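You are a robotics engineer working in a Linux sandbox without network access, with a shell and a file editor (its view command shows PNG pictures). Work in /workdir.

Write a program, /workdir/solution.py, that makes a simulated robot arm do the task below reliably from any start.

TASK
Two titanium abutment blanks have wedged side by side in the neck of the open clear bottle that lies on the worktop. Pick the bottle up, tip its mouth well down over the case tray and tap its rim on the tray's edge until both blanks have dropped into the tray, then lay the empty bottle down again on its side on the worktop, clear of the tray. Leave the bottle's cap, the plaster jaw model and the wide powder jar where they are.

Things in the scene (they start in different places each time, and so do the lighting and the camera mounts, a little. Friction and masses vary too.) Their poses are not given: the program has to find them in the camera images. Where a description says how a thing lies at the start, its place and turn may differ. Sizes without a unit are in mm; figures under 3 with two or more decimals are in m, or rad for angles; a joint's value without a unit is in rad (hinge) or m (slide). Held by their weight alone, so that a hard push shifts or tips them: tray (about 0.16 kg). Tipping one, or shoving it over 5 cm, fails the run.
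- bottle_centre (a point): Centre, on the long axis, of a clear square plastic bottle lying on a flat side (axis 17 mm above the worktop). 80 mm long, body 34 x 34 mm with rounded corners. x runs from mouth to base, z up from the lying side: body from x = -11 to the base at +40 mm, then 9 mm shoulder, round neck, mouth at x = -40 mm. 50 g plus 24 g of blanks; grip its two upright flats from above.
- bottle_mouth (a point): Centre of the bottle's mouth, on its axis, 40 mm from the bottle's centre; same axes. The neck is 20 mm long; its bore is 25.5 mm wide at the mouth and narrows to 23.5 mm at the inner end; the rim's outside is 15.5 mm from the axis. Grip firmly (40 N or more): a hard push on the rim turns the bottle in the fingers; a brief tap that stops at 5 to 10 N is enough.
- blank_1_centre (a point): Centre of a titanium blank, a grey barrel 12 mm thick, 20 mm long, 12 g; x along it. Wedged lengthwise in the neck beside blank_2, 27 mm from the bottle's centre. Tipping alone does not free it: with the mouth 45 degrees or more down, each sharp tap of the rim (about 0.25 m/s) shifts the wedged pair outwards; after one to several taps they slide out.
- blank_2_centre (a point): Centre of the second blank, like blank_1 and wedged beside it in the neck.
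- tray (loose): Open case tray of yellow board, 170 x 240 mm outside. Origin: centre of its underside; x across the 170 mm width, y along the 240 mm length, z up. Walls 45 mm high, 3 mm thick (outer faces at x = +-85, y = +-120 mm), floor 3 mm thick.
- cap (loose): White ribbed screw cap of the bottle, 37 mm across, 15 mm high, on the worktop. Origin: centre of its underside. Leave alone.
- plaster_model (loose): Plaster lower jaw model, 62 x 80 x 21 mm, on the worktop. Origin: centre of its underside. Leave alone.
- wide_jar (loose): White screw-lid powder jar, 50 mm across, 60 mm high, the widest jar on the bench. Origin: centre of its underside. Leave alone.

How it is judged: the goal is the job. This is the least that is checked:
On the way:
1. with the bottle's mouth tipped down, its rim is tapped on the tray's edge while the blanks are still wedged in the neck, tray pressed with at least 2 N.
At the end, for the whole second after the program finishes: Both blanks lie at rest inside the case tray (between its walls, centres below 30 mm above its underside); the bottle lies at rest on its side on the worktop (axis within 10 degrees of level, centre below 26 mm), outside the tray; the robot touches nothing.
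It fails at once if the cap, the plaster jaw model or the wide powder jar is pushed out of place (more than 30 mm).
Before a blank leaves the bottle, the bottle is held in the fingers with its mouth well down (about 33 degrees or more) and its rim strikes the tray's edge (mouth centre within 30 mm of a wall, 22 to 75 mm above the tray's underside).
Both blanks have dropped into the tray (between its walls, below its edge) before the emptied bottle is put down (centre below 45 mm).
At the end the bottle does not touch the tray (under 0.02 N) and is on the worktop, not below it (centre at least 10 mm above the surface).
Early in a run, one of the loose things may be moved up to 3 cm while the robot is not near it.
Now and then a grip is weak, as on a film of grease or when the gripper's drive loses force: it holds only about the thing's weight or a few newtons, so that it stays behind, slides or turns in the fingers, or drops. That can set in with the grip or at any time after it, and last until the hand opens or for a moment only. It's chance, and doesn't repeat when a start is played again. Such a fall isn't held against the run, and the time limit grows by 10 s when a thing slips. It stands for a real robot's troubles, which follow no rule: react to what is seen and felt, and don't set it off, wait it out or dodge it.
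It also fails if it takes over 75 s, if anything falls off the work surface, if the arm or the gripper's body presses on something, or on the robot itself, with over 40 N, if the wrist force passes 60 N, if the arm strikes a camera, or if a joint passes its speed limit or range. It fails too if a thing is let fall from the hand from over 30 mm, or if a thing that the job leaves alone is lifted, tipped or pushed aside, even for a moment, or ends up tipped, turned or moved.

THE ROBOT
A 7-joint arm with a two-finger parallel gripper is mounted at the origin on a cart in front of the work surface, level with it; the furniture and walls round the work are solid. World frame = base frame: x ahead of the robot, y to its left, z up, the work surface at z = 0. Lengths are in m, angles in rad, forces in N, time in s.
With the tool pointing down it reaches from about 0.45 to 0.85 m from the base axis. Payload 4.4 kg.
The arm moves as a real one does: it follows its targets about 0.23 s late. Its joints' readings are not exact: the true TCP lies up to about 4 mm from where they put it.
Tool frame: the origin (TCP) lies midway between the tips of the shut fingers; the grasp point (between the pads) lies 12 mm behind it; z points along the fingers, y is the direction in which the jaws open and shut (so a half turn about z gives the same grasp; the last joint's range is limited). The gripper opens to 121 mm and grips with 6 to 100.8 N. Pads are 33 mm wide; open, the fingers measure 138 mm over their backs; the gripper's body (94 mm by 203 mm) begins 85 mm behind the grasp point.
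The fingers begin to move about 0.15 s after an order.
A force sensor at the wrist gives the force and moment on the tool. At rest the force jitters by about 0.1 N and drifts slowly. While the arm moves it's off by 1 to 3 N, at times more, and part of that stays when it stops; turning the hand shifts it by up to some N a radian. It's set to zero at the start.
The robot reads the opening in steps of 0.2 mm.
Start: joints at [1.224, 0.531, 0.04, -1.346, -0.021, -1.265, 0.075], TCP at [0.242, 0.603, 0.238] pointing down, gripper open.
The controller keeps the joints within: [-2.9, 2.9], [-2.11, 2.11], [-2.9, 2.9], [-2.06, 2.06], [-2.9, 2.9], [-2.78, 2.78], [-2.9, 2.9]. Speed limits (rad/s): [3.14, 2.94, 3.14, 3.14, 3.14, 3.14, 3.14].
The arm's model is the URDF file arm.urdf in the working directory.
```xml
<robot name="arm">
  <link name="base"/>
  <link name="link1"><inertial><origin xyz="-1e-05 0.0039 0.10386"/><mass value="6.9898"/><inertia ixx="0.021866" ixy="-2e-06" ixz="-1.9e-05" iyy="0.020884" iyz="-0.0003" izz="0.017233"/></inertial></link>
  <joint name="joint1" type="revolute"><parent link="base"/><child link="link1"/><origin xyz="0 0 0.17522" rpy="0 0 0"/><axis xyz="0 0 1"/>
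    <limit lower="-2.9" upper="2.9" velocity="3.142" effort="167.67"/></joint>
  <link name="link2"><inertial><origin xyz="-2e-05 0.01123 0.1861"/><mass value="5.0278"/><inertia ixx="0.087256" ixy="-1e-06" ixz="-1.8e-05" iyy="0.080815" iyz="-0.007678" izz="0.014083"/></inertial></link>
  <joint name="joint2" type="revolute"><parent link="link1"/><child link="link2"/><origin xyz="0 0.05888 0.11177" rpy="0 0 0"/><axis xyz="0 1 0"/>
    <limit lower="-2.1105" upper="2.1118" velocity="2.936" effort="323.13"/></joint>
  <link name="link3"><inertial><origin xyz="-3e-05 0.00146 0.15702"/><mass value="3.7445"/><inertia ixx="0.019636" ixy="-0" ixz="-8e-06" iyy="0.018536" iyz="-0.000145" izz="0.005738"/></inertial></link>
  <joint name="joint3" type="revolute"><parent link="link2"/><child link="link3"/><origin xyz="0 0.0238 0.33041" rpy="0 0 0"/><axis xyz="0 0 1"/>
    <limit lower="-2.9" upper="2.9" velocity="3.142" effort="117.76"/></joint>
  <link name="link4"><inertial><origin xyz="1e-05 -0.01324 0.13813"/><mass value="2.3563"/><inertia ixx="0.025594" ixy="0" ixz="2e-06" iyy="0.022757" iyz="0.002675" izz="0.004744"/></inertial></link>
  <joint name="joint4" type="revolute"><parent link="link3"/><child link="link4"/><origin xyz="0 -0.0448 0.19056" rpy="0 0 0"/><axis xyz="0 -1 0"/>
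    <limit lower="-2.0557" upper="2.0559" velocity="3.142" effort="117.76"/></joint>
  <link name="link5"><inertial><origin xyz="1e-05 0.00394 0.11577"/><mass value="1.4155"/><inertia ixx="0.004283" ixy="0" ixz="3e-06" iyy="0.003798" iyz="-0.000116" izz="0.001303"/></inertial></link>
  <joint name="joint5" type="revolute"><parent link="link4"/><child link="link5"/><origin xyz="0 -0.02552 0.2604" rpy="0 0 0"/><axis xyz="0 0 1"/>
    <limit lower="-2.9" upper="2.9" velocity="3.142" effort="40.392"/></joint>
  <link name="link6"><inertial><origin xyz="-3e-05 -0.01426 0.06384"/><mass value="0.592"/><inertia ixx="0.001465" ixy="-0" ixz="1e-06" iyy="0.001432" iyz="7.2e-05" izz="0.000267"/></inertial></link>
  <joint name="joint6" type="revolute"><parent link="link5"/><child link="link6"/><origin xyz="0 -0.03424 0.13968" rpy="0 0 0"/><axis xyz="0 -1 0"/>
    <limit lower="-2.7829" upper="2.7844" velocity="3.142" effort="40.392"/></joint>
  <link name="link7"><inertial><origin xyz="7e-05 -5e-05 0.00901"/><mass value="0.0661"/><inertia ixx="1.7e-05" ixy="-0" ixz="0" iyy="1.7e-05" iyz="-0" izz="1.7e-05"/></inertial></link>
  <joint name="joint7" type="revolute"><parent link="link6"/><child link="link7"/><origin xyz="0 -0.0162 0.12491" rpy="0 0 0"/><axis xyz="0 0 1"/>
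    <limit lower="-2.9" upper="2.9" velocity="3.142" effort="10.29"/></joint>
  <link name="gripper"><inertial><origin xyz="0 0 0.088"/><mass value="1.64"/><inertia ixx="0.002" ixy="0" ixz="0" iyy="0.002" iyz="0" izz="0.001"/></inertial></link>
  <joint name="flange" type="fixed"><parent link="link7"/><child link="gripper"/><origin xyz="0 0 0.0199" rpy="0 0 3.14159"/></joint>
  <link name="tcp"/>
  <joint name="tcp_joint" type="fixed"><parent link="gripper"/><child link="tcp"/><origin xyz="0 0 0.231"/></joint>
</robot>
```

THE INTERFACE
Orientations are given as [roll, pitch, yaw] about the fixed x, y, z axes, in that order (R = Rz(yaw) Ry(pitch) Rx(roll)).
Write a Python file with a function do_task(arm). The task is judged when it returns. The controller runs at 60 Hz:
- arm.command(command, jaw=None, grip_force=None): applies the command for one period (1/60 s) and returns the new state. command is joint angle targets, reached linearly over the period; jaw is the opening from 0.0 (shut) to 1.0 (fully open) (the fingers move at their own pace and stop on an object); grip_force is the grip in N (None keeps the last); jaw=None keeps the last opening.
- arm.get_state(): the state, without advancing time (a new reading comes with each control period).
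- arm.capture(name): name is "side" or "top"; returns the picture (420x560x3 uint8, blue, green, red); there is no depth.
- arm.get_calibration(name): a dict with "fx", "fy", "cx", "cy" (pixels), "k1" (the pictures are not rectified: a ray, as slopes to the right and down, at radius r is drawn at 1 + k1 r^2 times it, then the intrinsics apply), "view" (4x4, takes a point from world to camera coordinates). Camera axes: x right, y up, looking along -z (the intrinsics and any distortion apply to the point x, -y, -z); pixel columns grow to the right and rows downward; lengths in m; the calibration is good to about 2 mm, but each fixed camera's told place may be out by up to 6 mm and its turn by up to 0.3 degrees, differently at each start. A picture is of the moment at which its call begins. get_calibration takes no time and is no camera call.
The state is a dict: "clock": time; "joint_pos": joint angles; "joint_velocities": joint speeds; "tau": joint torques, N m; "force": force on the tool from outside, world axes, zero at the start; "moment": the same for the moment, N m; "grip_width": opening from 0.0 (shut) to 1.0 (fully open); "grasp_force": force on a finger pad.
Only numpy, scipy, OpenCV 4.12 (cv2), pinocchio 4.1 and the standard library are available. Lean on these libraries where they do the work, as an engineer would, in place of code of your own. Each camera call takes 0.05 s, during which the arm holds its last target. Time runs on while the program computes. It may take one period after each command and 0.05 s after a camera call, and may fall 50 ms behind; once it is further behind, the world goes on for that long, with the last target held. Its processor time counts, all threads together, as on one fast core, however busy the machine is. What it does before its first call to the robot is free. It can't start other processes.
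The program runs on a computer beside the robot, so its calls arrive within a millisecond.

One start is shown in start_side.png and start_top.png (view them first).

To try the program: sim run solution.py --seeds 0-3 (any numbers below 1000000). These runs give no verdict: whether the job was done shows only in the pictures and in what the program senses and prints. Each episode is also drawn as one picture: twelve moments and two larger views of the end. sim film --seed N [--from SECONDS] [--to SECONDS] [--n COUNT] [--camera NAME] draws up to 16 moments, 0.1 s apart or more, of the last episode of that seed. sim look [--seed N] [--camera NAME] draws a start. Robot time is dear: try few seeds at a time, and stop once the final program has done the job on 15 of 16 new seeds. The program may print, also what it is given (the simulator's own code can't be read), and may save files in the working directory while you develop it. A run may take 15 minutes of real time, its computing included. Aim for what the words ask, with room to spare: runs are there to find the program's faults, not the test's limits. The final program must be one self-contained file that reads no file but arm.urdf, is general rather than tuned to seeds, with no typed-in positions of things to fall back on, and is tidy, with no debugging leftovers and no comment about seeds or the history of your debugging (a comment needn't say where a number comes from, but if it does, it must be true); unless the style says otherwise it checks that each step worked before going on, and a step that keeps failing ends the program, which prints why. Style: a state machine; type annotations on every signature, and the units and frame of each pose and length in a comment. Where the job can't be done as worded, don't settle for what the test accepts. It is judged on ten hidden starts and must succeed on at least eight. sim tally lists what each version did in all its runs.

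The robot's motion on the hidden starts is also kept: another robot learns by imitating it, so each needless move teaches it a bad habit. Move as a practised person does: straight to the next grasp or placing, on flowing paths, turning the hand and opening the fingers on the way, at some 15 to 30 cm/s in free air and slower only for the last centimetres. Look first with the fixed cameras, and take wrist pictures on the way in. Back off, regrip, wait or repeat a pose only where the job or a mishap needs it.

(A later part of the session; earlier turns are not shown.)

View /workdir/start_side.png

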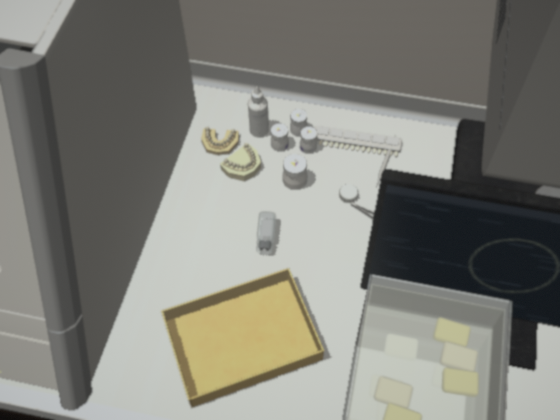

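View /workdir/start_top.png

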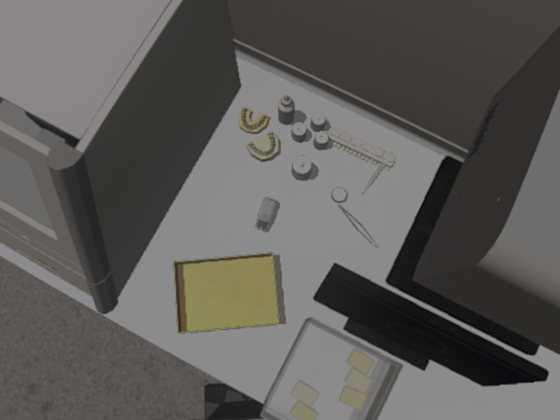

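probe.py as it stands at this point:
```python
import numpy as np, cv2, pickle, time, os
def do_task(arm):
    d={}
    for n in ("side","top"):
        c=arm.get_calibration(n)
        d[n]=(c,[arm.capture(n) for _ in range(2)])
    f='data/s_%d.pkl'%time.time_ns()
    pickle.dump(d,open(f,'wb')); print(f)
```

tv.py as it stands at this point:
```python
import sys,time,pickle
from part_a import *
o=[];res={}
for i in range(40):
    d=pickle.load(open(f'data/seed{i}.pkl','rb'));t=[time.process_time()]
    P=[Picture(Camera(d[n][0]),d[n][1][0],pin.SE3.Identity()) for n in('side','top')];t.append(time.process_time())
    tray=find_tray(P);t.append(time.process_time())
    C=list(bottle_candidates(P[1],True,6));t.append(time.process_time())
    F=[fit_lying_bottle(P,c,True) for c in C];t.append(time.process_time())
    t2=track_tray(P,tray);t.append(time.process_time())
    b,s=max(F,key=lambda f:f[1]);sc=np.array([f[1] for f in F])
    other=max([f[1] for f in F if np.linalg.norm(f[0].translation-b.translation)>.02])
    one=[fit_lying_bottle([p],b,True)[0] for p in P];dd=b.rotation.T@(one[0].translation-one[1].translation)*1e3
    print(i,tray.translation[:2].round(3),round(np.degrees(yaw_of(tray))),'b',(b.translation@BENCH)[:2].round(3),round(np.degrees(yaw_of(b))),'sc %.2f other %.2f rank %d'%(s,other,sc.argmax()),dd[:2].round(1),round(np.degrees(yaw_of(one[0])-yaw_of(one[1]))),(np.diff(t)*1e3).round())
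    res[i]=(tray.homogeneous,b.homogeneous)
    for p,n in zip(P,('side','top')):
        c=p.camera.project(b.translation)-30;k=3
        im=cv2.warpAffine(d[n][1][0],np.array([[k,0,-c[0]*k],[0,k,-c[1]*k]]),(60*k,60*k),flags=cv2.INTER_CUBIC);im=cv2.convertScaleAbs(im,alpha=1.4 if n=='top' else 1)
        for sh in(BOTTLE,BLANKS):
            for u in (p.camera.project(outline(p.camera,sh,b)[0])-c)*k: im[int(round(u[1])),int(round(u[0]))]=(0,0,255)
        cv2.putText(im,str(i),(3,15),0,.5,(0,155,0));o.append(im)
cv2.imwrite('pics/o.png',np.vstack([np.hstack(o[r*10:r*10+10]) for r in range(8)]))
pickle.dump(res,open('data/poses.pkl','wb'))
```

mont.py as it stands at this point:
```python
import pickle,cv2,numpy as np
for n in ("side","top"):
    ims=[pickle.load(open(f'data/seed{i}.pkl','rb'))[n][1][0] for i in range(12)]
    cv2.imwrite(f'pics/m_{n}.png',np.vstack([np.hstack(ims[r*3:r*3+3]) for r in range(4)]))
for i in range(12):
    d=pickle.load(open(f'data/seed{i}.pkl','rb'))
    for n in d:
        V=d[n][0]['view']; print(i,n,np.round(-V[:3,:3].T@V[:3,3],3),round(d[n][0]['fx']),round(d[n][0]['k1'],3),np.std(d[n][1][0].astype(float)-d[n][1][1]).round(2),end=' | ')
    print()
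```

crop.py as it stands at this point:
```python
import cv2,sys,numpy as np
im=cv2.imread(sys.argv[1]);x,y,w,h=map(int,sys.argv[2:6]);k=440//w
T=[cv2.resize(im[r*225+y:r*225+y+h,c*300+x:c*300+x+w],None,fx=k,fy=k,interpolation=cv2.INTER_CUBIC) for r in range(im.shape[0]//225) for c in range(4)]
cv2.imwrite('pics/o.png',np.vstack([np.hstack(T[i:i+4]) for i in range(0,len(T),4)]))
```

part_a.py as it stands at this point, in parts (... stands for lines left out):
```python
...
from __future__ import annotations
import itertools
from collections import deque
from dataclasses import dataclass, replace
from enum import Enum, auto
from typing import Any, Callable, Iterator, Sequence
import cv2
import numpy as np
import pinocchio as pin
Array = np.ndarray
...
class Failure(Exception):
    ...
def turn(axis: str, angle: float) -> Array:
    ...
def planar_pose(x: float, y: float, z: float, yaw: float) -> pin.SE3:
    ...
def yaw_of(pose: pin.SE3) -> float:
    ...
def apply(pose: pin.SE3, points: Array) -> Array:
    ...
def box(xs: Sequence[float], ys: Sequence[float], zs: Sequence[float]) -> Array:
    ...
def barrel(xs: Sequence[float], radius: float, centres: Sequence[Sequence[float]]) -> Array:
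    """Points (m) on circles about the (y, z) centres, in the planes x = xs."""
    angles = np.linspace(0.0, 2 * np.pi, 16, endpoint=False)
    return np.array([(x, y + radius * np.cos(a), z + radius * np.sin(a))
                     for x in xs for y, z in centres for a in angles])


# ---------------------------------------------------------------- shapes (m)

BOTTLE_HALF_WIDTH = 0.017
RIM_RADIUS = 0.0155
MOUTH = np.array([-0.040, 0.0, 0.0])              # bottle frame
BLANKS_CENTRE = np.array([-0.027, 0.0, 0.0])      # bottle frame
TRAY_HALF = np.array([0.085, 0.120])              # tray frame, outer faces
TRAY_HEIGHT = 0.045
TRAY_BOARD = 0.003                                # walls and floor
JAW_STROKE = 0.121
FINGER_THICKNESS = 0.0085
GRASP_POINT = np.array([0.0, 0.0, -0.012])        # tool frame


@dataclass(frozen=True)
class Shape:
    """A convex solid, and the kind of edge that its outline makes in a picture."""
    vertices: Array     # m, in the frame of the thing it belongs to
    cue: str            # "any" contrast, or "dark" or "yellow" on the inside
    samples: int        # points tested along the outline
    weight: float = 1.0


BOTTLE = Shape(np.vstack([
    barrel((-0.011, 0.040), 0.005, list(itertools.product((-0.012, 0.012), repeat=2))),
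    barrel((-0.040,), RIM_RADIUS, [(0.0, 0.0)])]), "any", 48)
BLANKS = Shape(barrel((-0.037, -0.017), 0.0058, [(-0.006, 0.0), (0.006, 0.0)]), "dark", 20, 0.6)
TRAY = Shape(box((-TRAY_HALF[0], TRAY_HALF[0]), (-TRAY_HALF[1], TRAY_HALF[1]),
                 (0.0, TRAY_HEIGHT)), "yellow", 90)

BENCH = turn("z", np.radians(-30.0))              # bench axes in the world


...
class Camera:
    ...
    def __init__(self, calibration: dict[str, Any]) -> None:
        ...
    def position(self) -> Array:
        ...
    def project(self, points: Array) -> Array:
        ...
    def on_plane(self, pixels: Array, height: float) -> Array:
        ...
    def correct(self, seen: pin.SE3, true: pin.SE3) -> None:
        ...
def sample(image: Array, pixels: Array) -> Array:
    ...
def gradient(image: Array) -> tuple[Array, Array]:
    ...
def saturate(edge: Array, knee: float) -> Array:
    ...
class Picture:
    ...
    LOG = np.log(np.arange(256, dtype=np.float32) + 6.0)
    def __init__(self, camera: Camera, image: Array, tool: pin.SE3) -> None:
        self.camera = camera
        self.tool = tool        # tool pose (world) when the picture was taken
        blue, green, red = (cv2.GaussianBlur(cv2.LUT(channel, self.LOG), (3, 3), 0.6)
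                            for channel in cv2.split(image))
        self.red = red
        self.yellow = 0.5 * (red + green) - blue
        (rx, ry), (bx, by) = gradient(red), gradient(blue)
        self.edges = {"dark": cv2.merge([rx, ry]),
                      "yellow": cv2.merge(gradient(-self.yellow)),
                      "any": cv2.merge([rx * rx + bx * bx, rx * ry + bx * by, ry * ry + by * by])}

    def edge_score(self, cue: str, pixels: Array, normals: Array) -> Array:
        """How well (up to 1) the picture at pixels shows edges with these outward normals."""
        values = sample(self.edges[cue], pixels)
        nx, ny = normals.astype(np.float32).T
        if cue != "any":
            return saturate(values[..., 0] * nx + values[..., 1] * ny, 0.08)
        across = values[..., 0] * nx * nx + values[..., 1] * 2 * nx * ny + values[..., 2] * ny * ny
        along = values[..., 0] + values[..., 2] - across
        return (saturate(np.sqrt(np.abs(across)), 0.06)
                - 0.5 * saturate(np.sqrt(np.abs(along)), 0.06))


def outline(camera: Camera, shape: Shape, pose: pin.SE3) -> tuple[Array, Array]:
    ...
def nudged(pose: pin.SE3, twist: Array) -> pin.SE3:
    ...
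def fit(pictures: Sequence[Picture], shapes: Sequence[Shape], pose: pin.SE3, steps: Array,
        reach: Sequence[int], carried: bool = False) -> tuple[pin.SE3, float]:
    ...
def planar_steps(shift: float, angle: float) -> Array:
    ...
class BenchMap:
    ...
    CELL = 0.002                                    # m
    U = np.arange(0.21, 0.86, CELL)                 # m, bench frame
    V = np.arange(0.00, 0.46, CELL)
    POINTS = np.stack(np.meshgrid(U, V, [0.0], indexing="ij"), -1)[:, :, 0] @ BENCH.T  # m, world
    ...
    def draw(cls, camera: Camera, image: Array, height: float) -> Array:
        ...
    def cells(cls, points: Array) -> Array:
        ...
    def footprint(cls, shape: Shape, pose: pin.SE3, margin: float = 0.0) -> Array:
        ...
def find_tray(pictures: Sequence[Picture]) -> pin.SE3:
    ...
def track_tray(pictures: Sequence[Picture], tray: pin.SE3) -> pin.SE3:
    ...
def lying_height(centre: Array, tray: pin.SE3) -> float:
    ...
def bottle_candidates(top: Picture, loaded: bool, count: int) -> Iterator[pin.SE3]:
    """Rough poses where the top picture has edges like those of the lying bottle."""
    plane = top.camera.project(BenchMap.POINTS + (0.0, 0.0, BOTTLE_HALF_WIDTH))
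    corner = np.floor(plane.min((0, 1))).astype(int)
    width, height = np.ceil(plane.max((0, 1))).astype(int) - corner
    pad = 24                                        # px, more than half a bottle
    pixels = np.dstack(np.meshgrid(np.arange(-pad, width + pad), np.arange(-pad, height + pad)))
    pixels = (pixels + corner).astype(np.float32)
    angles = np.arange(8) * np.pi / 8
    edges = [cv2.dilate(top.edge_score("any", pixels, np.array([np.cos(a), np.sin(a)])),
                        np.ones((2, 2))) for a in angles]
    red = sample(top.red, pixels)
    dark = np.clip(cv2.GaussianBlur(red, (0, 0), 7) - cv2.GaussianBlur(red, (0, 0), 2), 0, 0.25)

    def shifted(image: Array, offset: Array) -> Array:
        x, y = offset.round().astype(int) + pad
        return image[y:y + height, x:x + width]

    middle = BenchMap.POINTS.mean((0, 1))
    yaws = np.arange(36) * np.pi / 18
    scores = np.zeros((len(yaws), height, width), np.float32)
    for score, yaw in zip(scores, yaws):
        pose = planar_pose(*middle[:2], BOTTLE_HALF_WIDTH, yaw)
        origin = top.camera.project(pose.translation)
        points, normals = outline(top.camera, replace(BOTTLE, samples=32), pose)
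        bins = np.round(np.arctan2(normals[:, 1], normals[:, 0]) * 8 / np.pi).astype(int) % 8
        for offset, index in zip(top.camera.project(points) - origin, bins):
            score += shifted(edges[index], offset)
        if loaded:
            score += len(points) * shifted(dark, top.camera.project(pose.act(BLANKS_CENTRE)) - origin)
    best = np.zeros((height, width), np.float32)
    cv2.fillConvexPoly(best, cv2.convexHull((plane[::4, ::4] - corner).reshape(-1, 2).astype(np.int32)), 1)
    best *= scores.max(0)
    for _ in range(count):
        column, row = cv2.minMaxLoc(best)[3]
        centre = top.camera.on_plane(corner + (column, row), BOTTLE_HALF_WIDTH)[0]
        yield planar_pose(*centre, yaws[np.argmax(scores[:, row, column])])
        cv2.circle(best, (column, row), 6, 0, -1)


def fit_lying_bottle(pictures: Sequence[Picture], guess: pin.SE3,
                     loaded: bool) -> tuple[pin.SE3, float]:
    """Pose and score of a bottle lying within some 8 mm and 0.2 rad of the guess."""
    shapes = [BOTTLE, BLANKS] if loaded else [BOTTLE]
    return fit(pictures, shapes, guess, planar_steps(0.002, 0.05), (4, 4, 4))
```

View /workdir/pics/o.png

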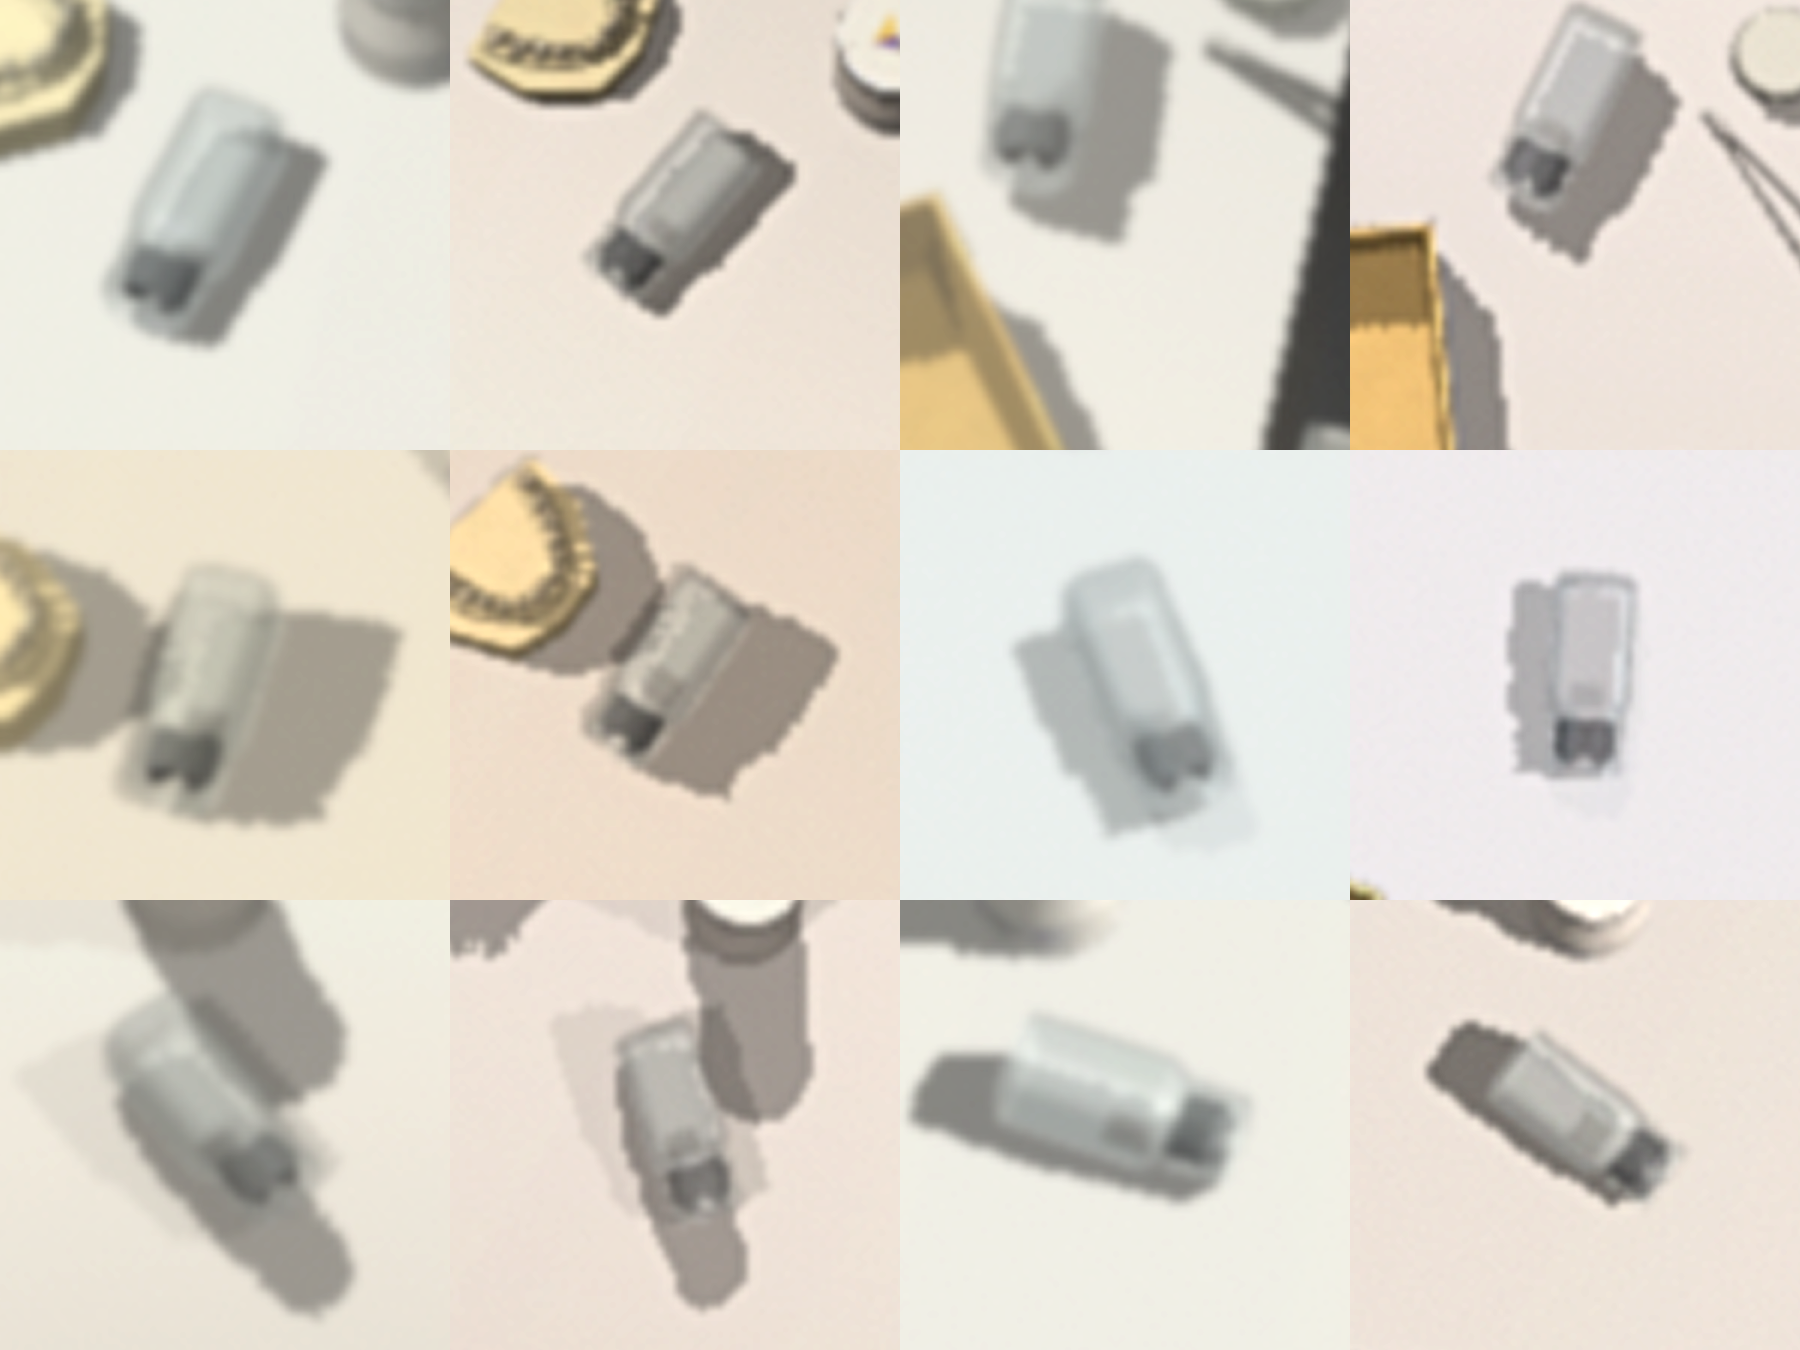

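```bash
cd /workdir; cat > o5.py <<'E'
from part_a import *
import pickle
res=pickle.load(open('data/poses.pkl','rb'));o=[]
fix={11:(.625,-.2),23:(.715,-.06),33:(.64,-.15)}
for i in range(40):
    d=pickle.load(open(f'data/seed{i}.pkl','rb'));p=np.r_[fix[i],.017] if i in fix else res[i][1][:3,3]
    for n in d:
        c=Camera(d[n][0]).project(p)-30;k=3
        L=np.log(d[n][1][0].astype(np.float32)+6);g=cv2.GaussianBlur((L[...,1]+L[...,0])/2*0+L[...,1]-L[...,2],(3,3),.6)
        im=cv2.warpAffine(g,np.array([[k,0,-c[0]*k],[0,k,-c[1]*k]]),(60*k,60*k),flags=cv2.INTER_CUBIC)
        im=np.clip(100+(im-np.median(im))*2000,0,255).astype(np.uint8);cv2.putText(im,str(i),(3,15),0,.5,255);o.append(im)
cv2.imwrite('pics/o.png',np.vstack([np.hstack(o[r*10:r*10+10]) for r in range(8)]))
E
python o5.py
```

View /workdir/pics/o.png

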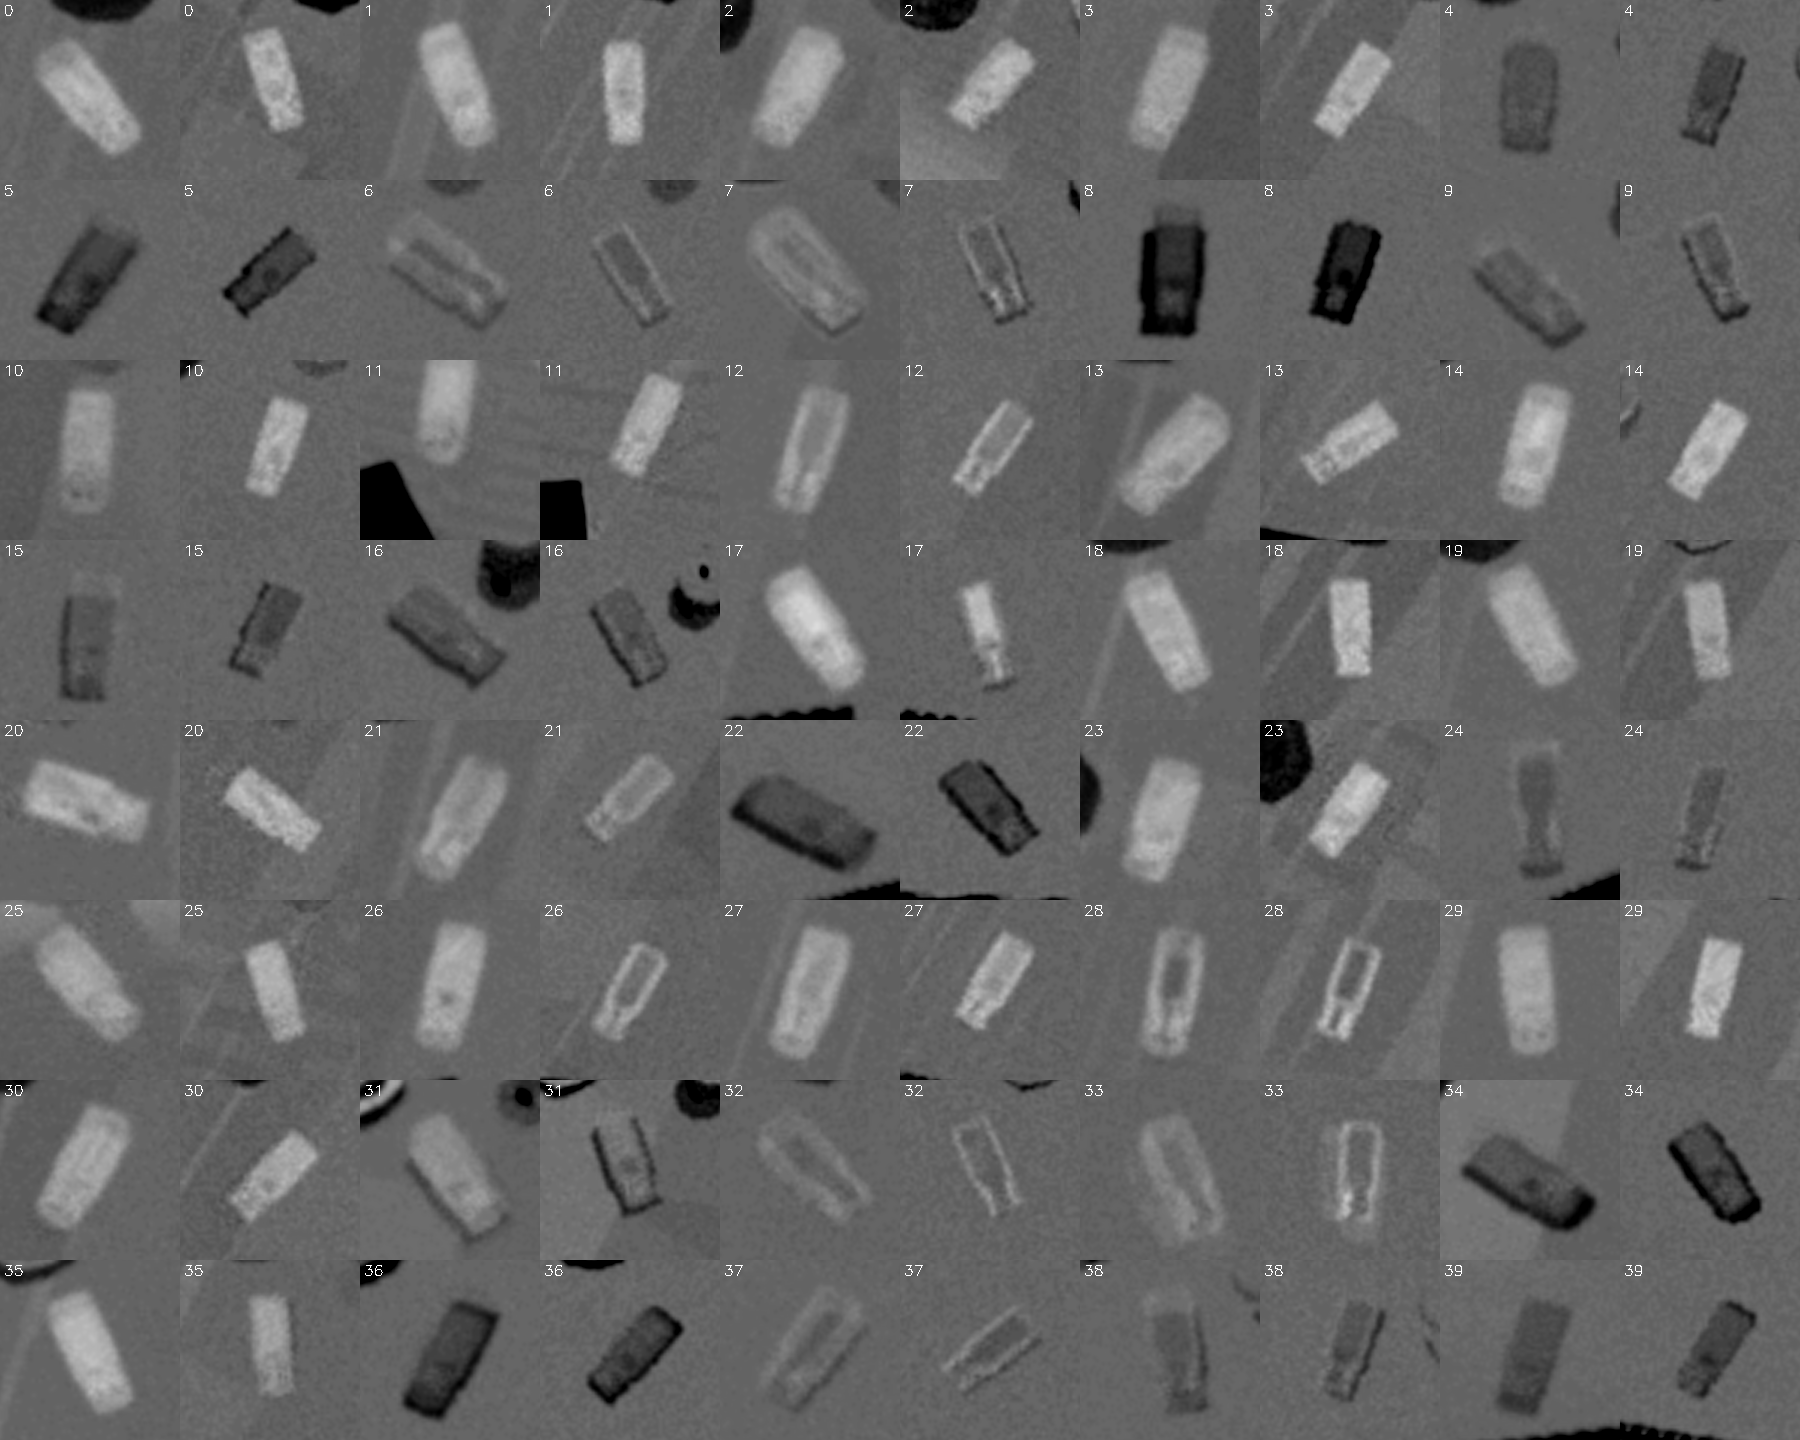

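```bash
cd /workdir; sim run probe.py --seeds 40-69 > probe.log; i=40; for f in $(grep -o 'data/s_.*pkl' probe.log); do mv $f data/seed$i.pkl; i=$((i+1)); done
python - <<'E'
s=open('part_a.py').read()
s=s.replace('''    cue: str            # "any" contrast, or "dark" or "yellow" on the inside''','''    cue: str            # "any" contrast, a change of "tint", or "dark" or "yellow" inside''')
s=s.replace('''BLANKS = Shape(''','''BOTTLE_TINT = replace(BOTTLE, cue="tint", weight=0.8)
BLANKS = Shape(''').replace('"dark", 20, 0.6)','"dark", 20, 1.2)')
s=s.replace('''                      "yellow": cv2.merge''','''                      "tint": cv2.merge(gradient(green - red)),
                      "yellow": cv2.merge''')
s=s.replace('''        if cue != "any":
''','''        if cue == "tint":
            return (saturate(np.abs(values[..., 0] * nx + values[..., 1] * ny), 0.008)
                    - 0.7 * saturate(np.abs(values[..., 1] * nx - values[..., 0] * ny), 0.008))
        if cue != "any":
''').replace("0.06)","0.04)").replace("- 0.5 * saturate(np.sqrt","- 0.7 * saturate(np.sqrt")
s=s.replace('''    edges = [cv2.dilate(top.edge_score("any", pixels, np.array([np.cos(a), np.sin(a)])),
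                        np.ones((2, 2))) for a in angles]
    red = sample(top.red, pixels)
    dark = np.clip(cv2.GaussianBlur(red, (0, 0), 7) - cv2.GaussianBlur(red, (0, 0), 2), 0, 0.25)
''','''    edges = [cv2.dilate(top.edge_score("any", pixels, normal) + top.edge_score("tint", pixels, normal),
                        np.ones((2, 2))) for normal in np.c_[np.cos(angles), np.sin(angles)]]
    red = cv2.medianBlur(sample(top.red, pixels), 5)
    dark = np.minimum(cv2.morphologyEx(red, cv2.MORPH_BLACKHAT, np.ones((11, 11))), 0.3)
''').replace("score += len(points) * shifted(dark","score += 1.5 * len(points) * shifted(dark")
s=s.replace("[BOTTLE, BLANKS] if loaded else [BOTTLE]","[BOTTLE, BOTTLE_TINT] + [BLANKS] * loaded")
open('part_a.py','w').write(s)
s=open('tv.py').read().replace("range(40)","range(70)").replace("k=3","k=2").replace("o[r*10:r*10+10]) for r in range(8)","o[r*14:r*14+14]) for r in range(10)").replace("-30;","-28;").replace("60*k","56*k").replace("k=2","k=2.5").replace("(56*k,56*k)","(140,140)")
open('tv.py','w').write(s)
E
python tv.py
```

View /workdir/pics/o.png

```text
0 [0.464 0.058] -20 b [0.627 0.316] 17 sc 0.45 other 0.30 rank 0 [0.4 4.6] -2 [ 34.  35. 141.  61.  11.]
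1 [0.424 0.02 ] 2 b [0.6   0.345] 1 sc 0.46 other 0.25 rank 0 [-1.5 -1. ] 0 [ 21.  26. 127.  89.  13.]
2 [0.456 0.027] -17 b [0.645 0.314] -41 sc 0.50 other 0.37 rank 5 [-1.7  0.5] 1 [ 11.  22. 117.  69.  12.]
3 [ 0.457 -0.02 ] -3 b [0.607 0.267] -33 sc 0.51 other 0.26 rank 0 [0.8 0.2] 1 [10. 20. 93. 56.  9.]
4 [0.477 0.044] -18 b [0.659 0.2  ] -23 sc 0.45 other 0.30 rank 0 [0.5 2.1] 0 [10. 18. 89. 58. 10.]
5 [0.433 0.064] -12 b [0.617 0.202] -49 sc 0.48 other 0.32 rank 0 [ 1.6 -2.4] -1 [10. 18. 90. 65. 12.]
6 [0.468 0.013] -13 b [0.629 0.234] 33 sc 0.40 other 0.30 rank 0 [-1.4  2.4] 2 [10. 18. 86. 67.  9.]
7 [0.512 0.029] -14 b [0.626 0.263] 21 sc 0.45 other 0.25 rank 0 [1.3 1.4] 3 [ 10.  18. 100.  57.   9.]
8 [0.435 0.039] 2 b [0.627 0.186] -24 sc 0.49 other 0.30 rank 0 [-1.  -1.5] -2 [10. 19. 82. 53.  9.]
9 [0.435 0.071] 2 b [0.651 0.291] 25 sc 0.38 other 0.32 rank 0 [-3.2  5.4] 4 [ 9. 18. 88. 62. 10.]
10 [ 0.482 -0.005] -3 b [0.65  0.244] -20 sc 0.44 other 0.25 rank 0 [-0.3  0.1] 1 [10. 18. 85. 56. 10.]
11 [ 0.506 -0.047] 6 b [0.672 0.146] -25 sc 0.46 other 0.30 rank 0 [ 0.3 -1.2] 0 [ 9. 16. 86. 58. 10.]
12 [0.459 0.041] -15 b [0.629 0.142] -34 sc 0.50 other 0.27 rank 0 [ 0.5 -0.3] 0 [10. 20. 86. 58. 10.]
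13 [0.486 0.036] -13 b [0.574 0.295] -54 sc 0.46 other 0.28 rank 0 [-1.4 -1.1] 2 [ 8. 16. 88. 56.  9.]
14 [0.429 0.007] 2 b [0.648 0.234] -30 sc 0.50 other 0.29 rank 0 [ 0.6 -1.1] 0 [ 9. 19. 91. 55. 10.]
15 [0.438 0.007] -19 b [0.635 0.162] -23 sc 0.41 other 0.28 rank 0 [ 1.2 -1.6] -1 [ 14.  27. 129. 101.  14.]
16 [0.52  0.029] -10 b [0.672 0.21 ] 28 sc 0.43 other 0.33 rank 0 [ 2.  -0.5] 4 [ 12.  27. 124.  82.  14.]
17 [0.471 0.021] -9 b [0.584 0.21 ] 14 sc 0.44 other 0.32 rank 0 [-1.3  0.1] 1 [ 14.  33. 189. 124.  22.]
18 [0.48  0.064] -18 b [0.608 0.294] 7 sc 0.51 other 0.27 rank 0 [0.7 1.7] -1 [ 17.  35. 154.  92.  10.]
19 [0.452 0.006] -18 b [0.633 0.288] 8 sc 0.49 other 0.27 rank 0 [2.2 1. ] 1 [10. 19. 91. 60. 10.]
20 [ 0.484 -0.022] -5 b [0.663 0.198] 51 sc 0.48 other 0.33 rank 0 [-0.3  0.7] 0 [10. 19. 88. 52.  9.]
21 [0.432 0.049] -18 b [0.606 0.299] -44 sc 0.40 other 0.30 rank 0 [-4.6 -1.3] 0 [ 9. 19. 90. 54.  9.]
22 [0.45  0.047] -1 b [0.534 0.296] 39 sc 0.44 other 0.26 rank 0 [-5.   6.1] 1 [ 9. 18. 88. 55.  9.]
23 [0.429 0.028] -17 b [0.644 0.308] -31 sc 0.45 other 0.31 rank 0 [-1.1 -0.7] 3 [ 9. 18. 87. 56.  9.]
24 [0.46  0.004] 5 b [0.557 0.287] -12 sc 0.39 other 0.34 rank 2 [ 3.4 -0.6] -4 [10. 19. 95. 58. 10.]
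25 [0.456 0.027] -9 b [0.627 0.217] 19 sc 0.39 other 0.32 rank 1 [0.7 0.5] 1 [10. 20. 90. 55. 10.]
26 [0.458 0.051] 0 b [0.581 0.238] -25 sc 0.50 other 0.29 rank 0 [-1.2 -0.3] 0 [ 9. 18. 90. 53. 10.]
27 [0.457 0.03 ] -11 b [0.556 0.296] -30 sc 0.45 other 0.26 rank 0 [-3.4 -1.7] 1 [ 9. 19. 87. 54.  9.]
28 [0.438 0.079] 4 b [0.584 0.319] -23 sc 0.47 other 0.26 rank 0 [-1.5 -0.3] 0 [ 9. 19. 87. 60. 10.]
29 [0.452 0.065] -12 b [0.621 0.213] -13 sc 0.51 other 0.25 rank 0 [0.5 1.1] 0 [11. 19. 92. 55.  9.]
30 [0.461 0.039] -3 b [0.6   0.263] -42 sc 0.43 other 0.36 rank 0 [-0.2 -1.2] 1 [10. 19. 89. 55.  9.]
31 [0.502 0.054] -19 b [0.653 0.272] 11 sc 0.40 other 0.32 rank 0 [3.8 2.5] 4 [11. 21. 83. 55.  9.]
32 [ 0.488 -0.011] -11 b [0.602 0.36 ] 24 sc 0.45 other 0.23 rank 0 [-0.6  1.6] -2 [10. 19. 93. 54.  9.]
33 [0.48  0.052] -13 b [0.629 0.182] 1 sc 0.41 other 0.32 rank 2 [-1.4  3.3] 1 [ 11.  23. 114.  69.  16.]
34 [0.483 0.021] -1 b [0.612 0.273] 34 sc 0.41 other 0.27 rank 0 [3. 4.] 8 [ 13.  23. 110.  63.   9.]
35 [ 0.465 -0.021] -10 b [0.633 0.278] 6 sc 0.48 other 0.27 rank 0 [-2.   0.2] -3 [10. 19. 90. 58.  9.]
36 [0.452 0.043] 7 b [0.643 0.28 ] -39 sc 0.44 other 0.34 rank 0 [ 1.3 -0.9] -2 [11. 18. 93. 56. 10.]
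37 [0.455 0.04 ] 0 b [0.643 0.172] -49 sc 0.42 other 0.26 rank 0 [ 0.9 -2.4] -4 [10. 26. 94. 56.  9.]
38 [0.469 0.06 ] -2 b [0.659 0.143] -10 sc 0.44 other 0.26 rank 0 [-0.1 -0.8] -3 [  9.  19. 102.  59.  10.]
39 [0.482 0.029] -11 b [0.565 0.294] -33 sc 0.46 other 0.28 rank 0 [-1.5 -0.4] 2 [ 9. 19. 84. 55. 10.]
40 [0.456 0.037] -4 b [0.599 0.235] 28 sc 0.46 other 0.26 rank 0 [ 4.4 -0.3] 0 [ 9. 19. 94. 58. 13.]
41 [0.526 0.014] 4 b [0.67  0.209] 11 sc 0.46 other 0.28 rank 0 [ 3.8 -1.3] 0 [11. 19. 83. 52. 13.]
42 [0.495 0.037] -9 b [0.657 0.202] -8 sc 0.41 other 0.30 rank 0 [-0.9 -0.6] 0 [ 14.  27. 105.  55.   9.]
43 [0.462 0.005] 4 b [0.609 0.166] -22 sc 0.50 other 0.32 rank 0 [ 0.3 -2. ] -1 [10. 18. 86. 55.  9.]
44 [0.454 0.034] 8 b [0.62  0.288] -19 sc 0.44 other 0.31 rank 0 [ 0.1 -1. ] 0 [ 9. 19. 89. 80. 15.]
45 [0.449 0.049] 3 b [0.628 0.293] 19 sc 0.46 other 0.33 rank 0 [-0.6  0.5] 1 [10. 18. 85. 55.  9.]
46 [ 0.509 -0.054] -2 b [0.662 0.25 ] 31 sc 0.45 other 0.34 rank 0 [ 0.1 -1.2] 1 [ 9. 18. 90. 58. 10.]
47 [ 0.464 -0.009] -17 b [0.604 0.21 ] 26 sc 0.49 other 0.28 rank 0 [-1.2  2.8] -2 [ 9. 19. 88. 61.  9.]
48 [0.444 0.039] 0 b [0.62  0.267] 7 sc 0.44 other 0.33 rank 2 [-1.2  0.4] 0 [10. 18. 87. 68. 10.]
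49 [0.437 0.084] -14 b [0.657 0.222] -5 sc 0.47 other 0.28 rank 0 [2.2 0.9] 0 [10. 19. 94. 57.  9.]
50 [0.441 0.033] 8 b [0.594 0.27 ] 10 sc 0.45 other 0.32 rank 0 [2.1 0.1] -2 [ 9. 19. 95. 55.  9.]
51 [0.451 0.006] -2 b [0.644 0.203] -9 sc 0.50 other 0.28 rank 0 [-4.6  0.3] 0 [ 9. 18. 86. 55. 10.]
52 [0.491 0.032] -20 b [0.58  0.288] -47 sc 0.44 other 0.29 rank 0 [0.3 0.4] 1 [ 9. 18. 84. 57.  9.]
53 [0.475 0.046] 7 b [0.634 0.299] 11 sc 0.46 other 0.28 rank 0 [-0.7 -0.9] 0 [ 9. 17. 93. 65. 14.]
54 [ 0.505 -0.011] -3 b [0.643 0.19 ] -47 sc 0.41 other 0.29 rank 0 [1.8 0.4] -3 [12. 26. 89. 71. 10.]
55 [0.485 0.018] -14 b [0.564 0.295] 40 sc 0.43 other 0.25 rank 0 [4.2 0.4] 3 [ 16.  22. 109. 101.  16.]
56 [0.482 0.025] 1 b [0.632 0.249] -17 sc 0.45 other 0.35 rank 0 [-2.2 -0.4] 0 [ 15.  29. 147. 104.  20.]
57 [ 0.484 -0.015] -6 b [0.587 0.272] -33 sc 0.51 other 0.27 rank 0 [ 1.8 -0. ] -1 [ 11.  28. 136.  89.  15.]
58 [0.452 0.06 ] -14 b [0.654 0.177] -24 sc 0.47 other 0.25 rank 0 [0.8 0.1] 2 [ 12.  25. 135. 100.  19.]
59 [0.48  0.026] -9 b [0.603 0.126] 50 sc 0.42 other 0.28 rank 0 [-1.2  2.6] 1 [ 14.  35. 136. 103.  16.]
60 [0.45  0.054] 8 b [0.627 0.204] 46 sc 0.41 other 0.29 rank 0 [-0.7  2.8] 3 [ 14.  28. 143.  82.  12.]
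61 [0.494 0.028] -15 b [0.671 0.237] -26 sc 0.48 other 0.24 rank 0 [-0.  -0.6] -2 [ 18.  24. 112.  72.  12.]
62 [0.453 0.014] -12 b [0.537 0.316] 43 sc 0.44 other 0.30 rank 0 [-1.1  0.3] -5 [ 12.  25. 114.  78.  13.]
63 [0.483 0.044] -6 b [0.633 0.198] -19 sc 0.45 other 0.29 rank 0 [-2.3  0.5] 1 [ 11.  22. 114.  76.  13.]
64 [ 0.52  -0.019] -11 b [0.659 0.214] 21 sc 0.43 other 0.29 rank 0 [0.5 1.4] 1 [ 13.  25. 120.  76.  13.]
65 [0.477 0.025] -14 b [0.592 0.265] -28 sc 0.45 other 0.36 rank 0 [-2.2 -0.6] 0 [ 13.  27. 128.  76.  13.]
66 [0.442 0.047] 4 b [0.623 0.275] 35 sc 0.48 other 0.26 rank 0 [-0.9  0.9] -5 [ 13.  28. 128.  73.  13.]
67 [0.432 0.069] -15 b [0.621 0.246] -47 sc 0.42 other 0.35 rank 3 [-2.3 -1. ] -1 [ 12.  26. 122.  78.  13.]
68 [0.522 0.017] -2 b [0.637 0.284] 2 sc 0.46 other 0.32 rank 0 [0.  0.7] 0 [ 12.  27. 123.  77.  13.]
69 [0.47  0.022] 1 b [0.646 0.298] -5 sc 0.50 other 0.26 rank 0 [-0.3  0.2] 0 [ 14.  28. 125.  73.  12.]
```

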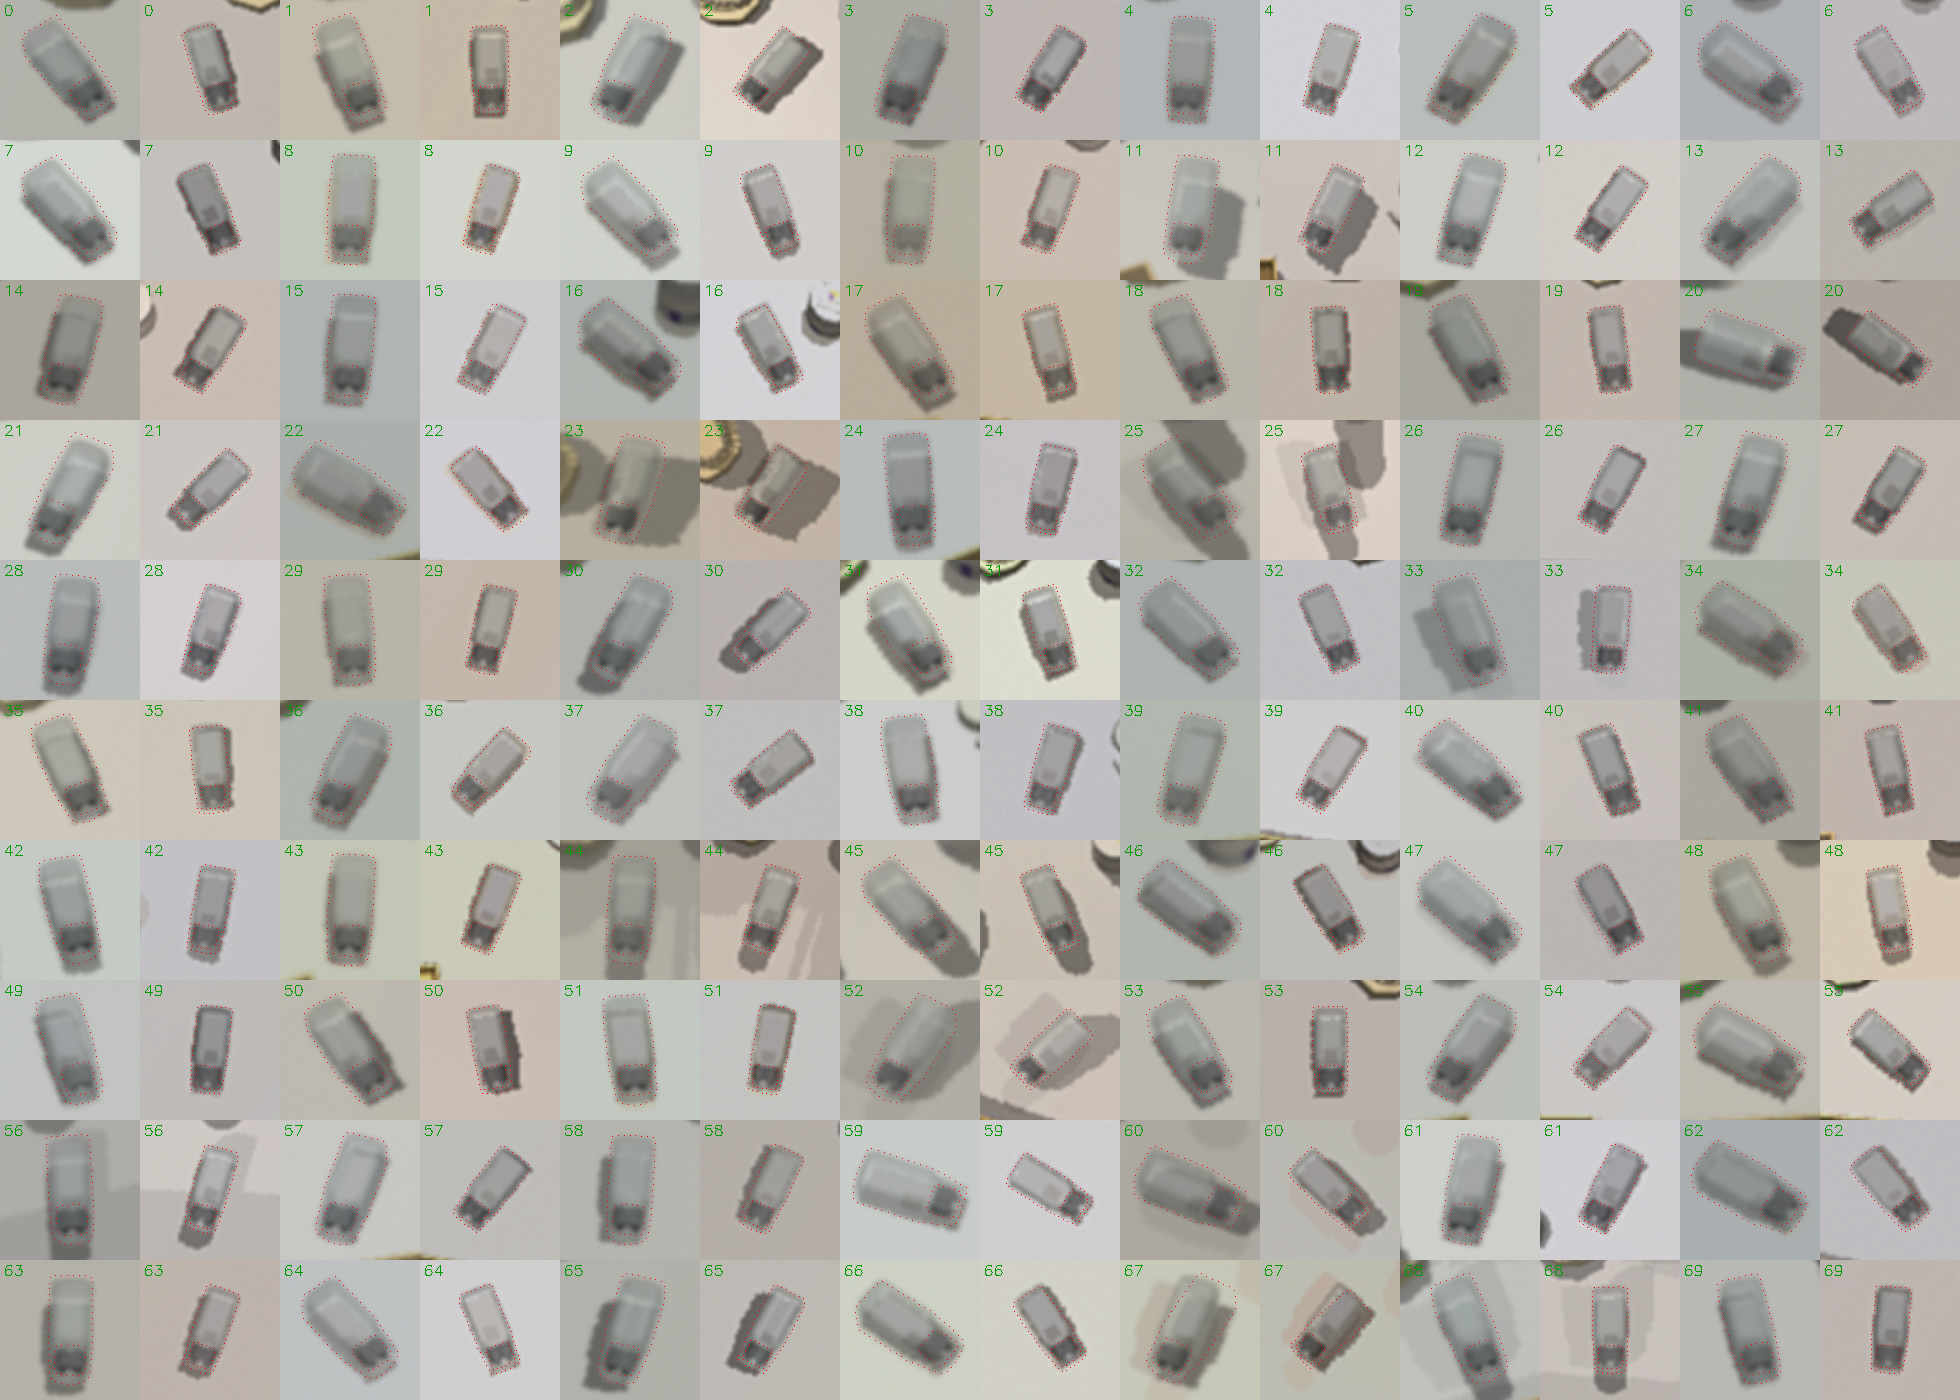

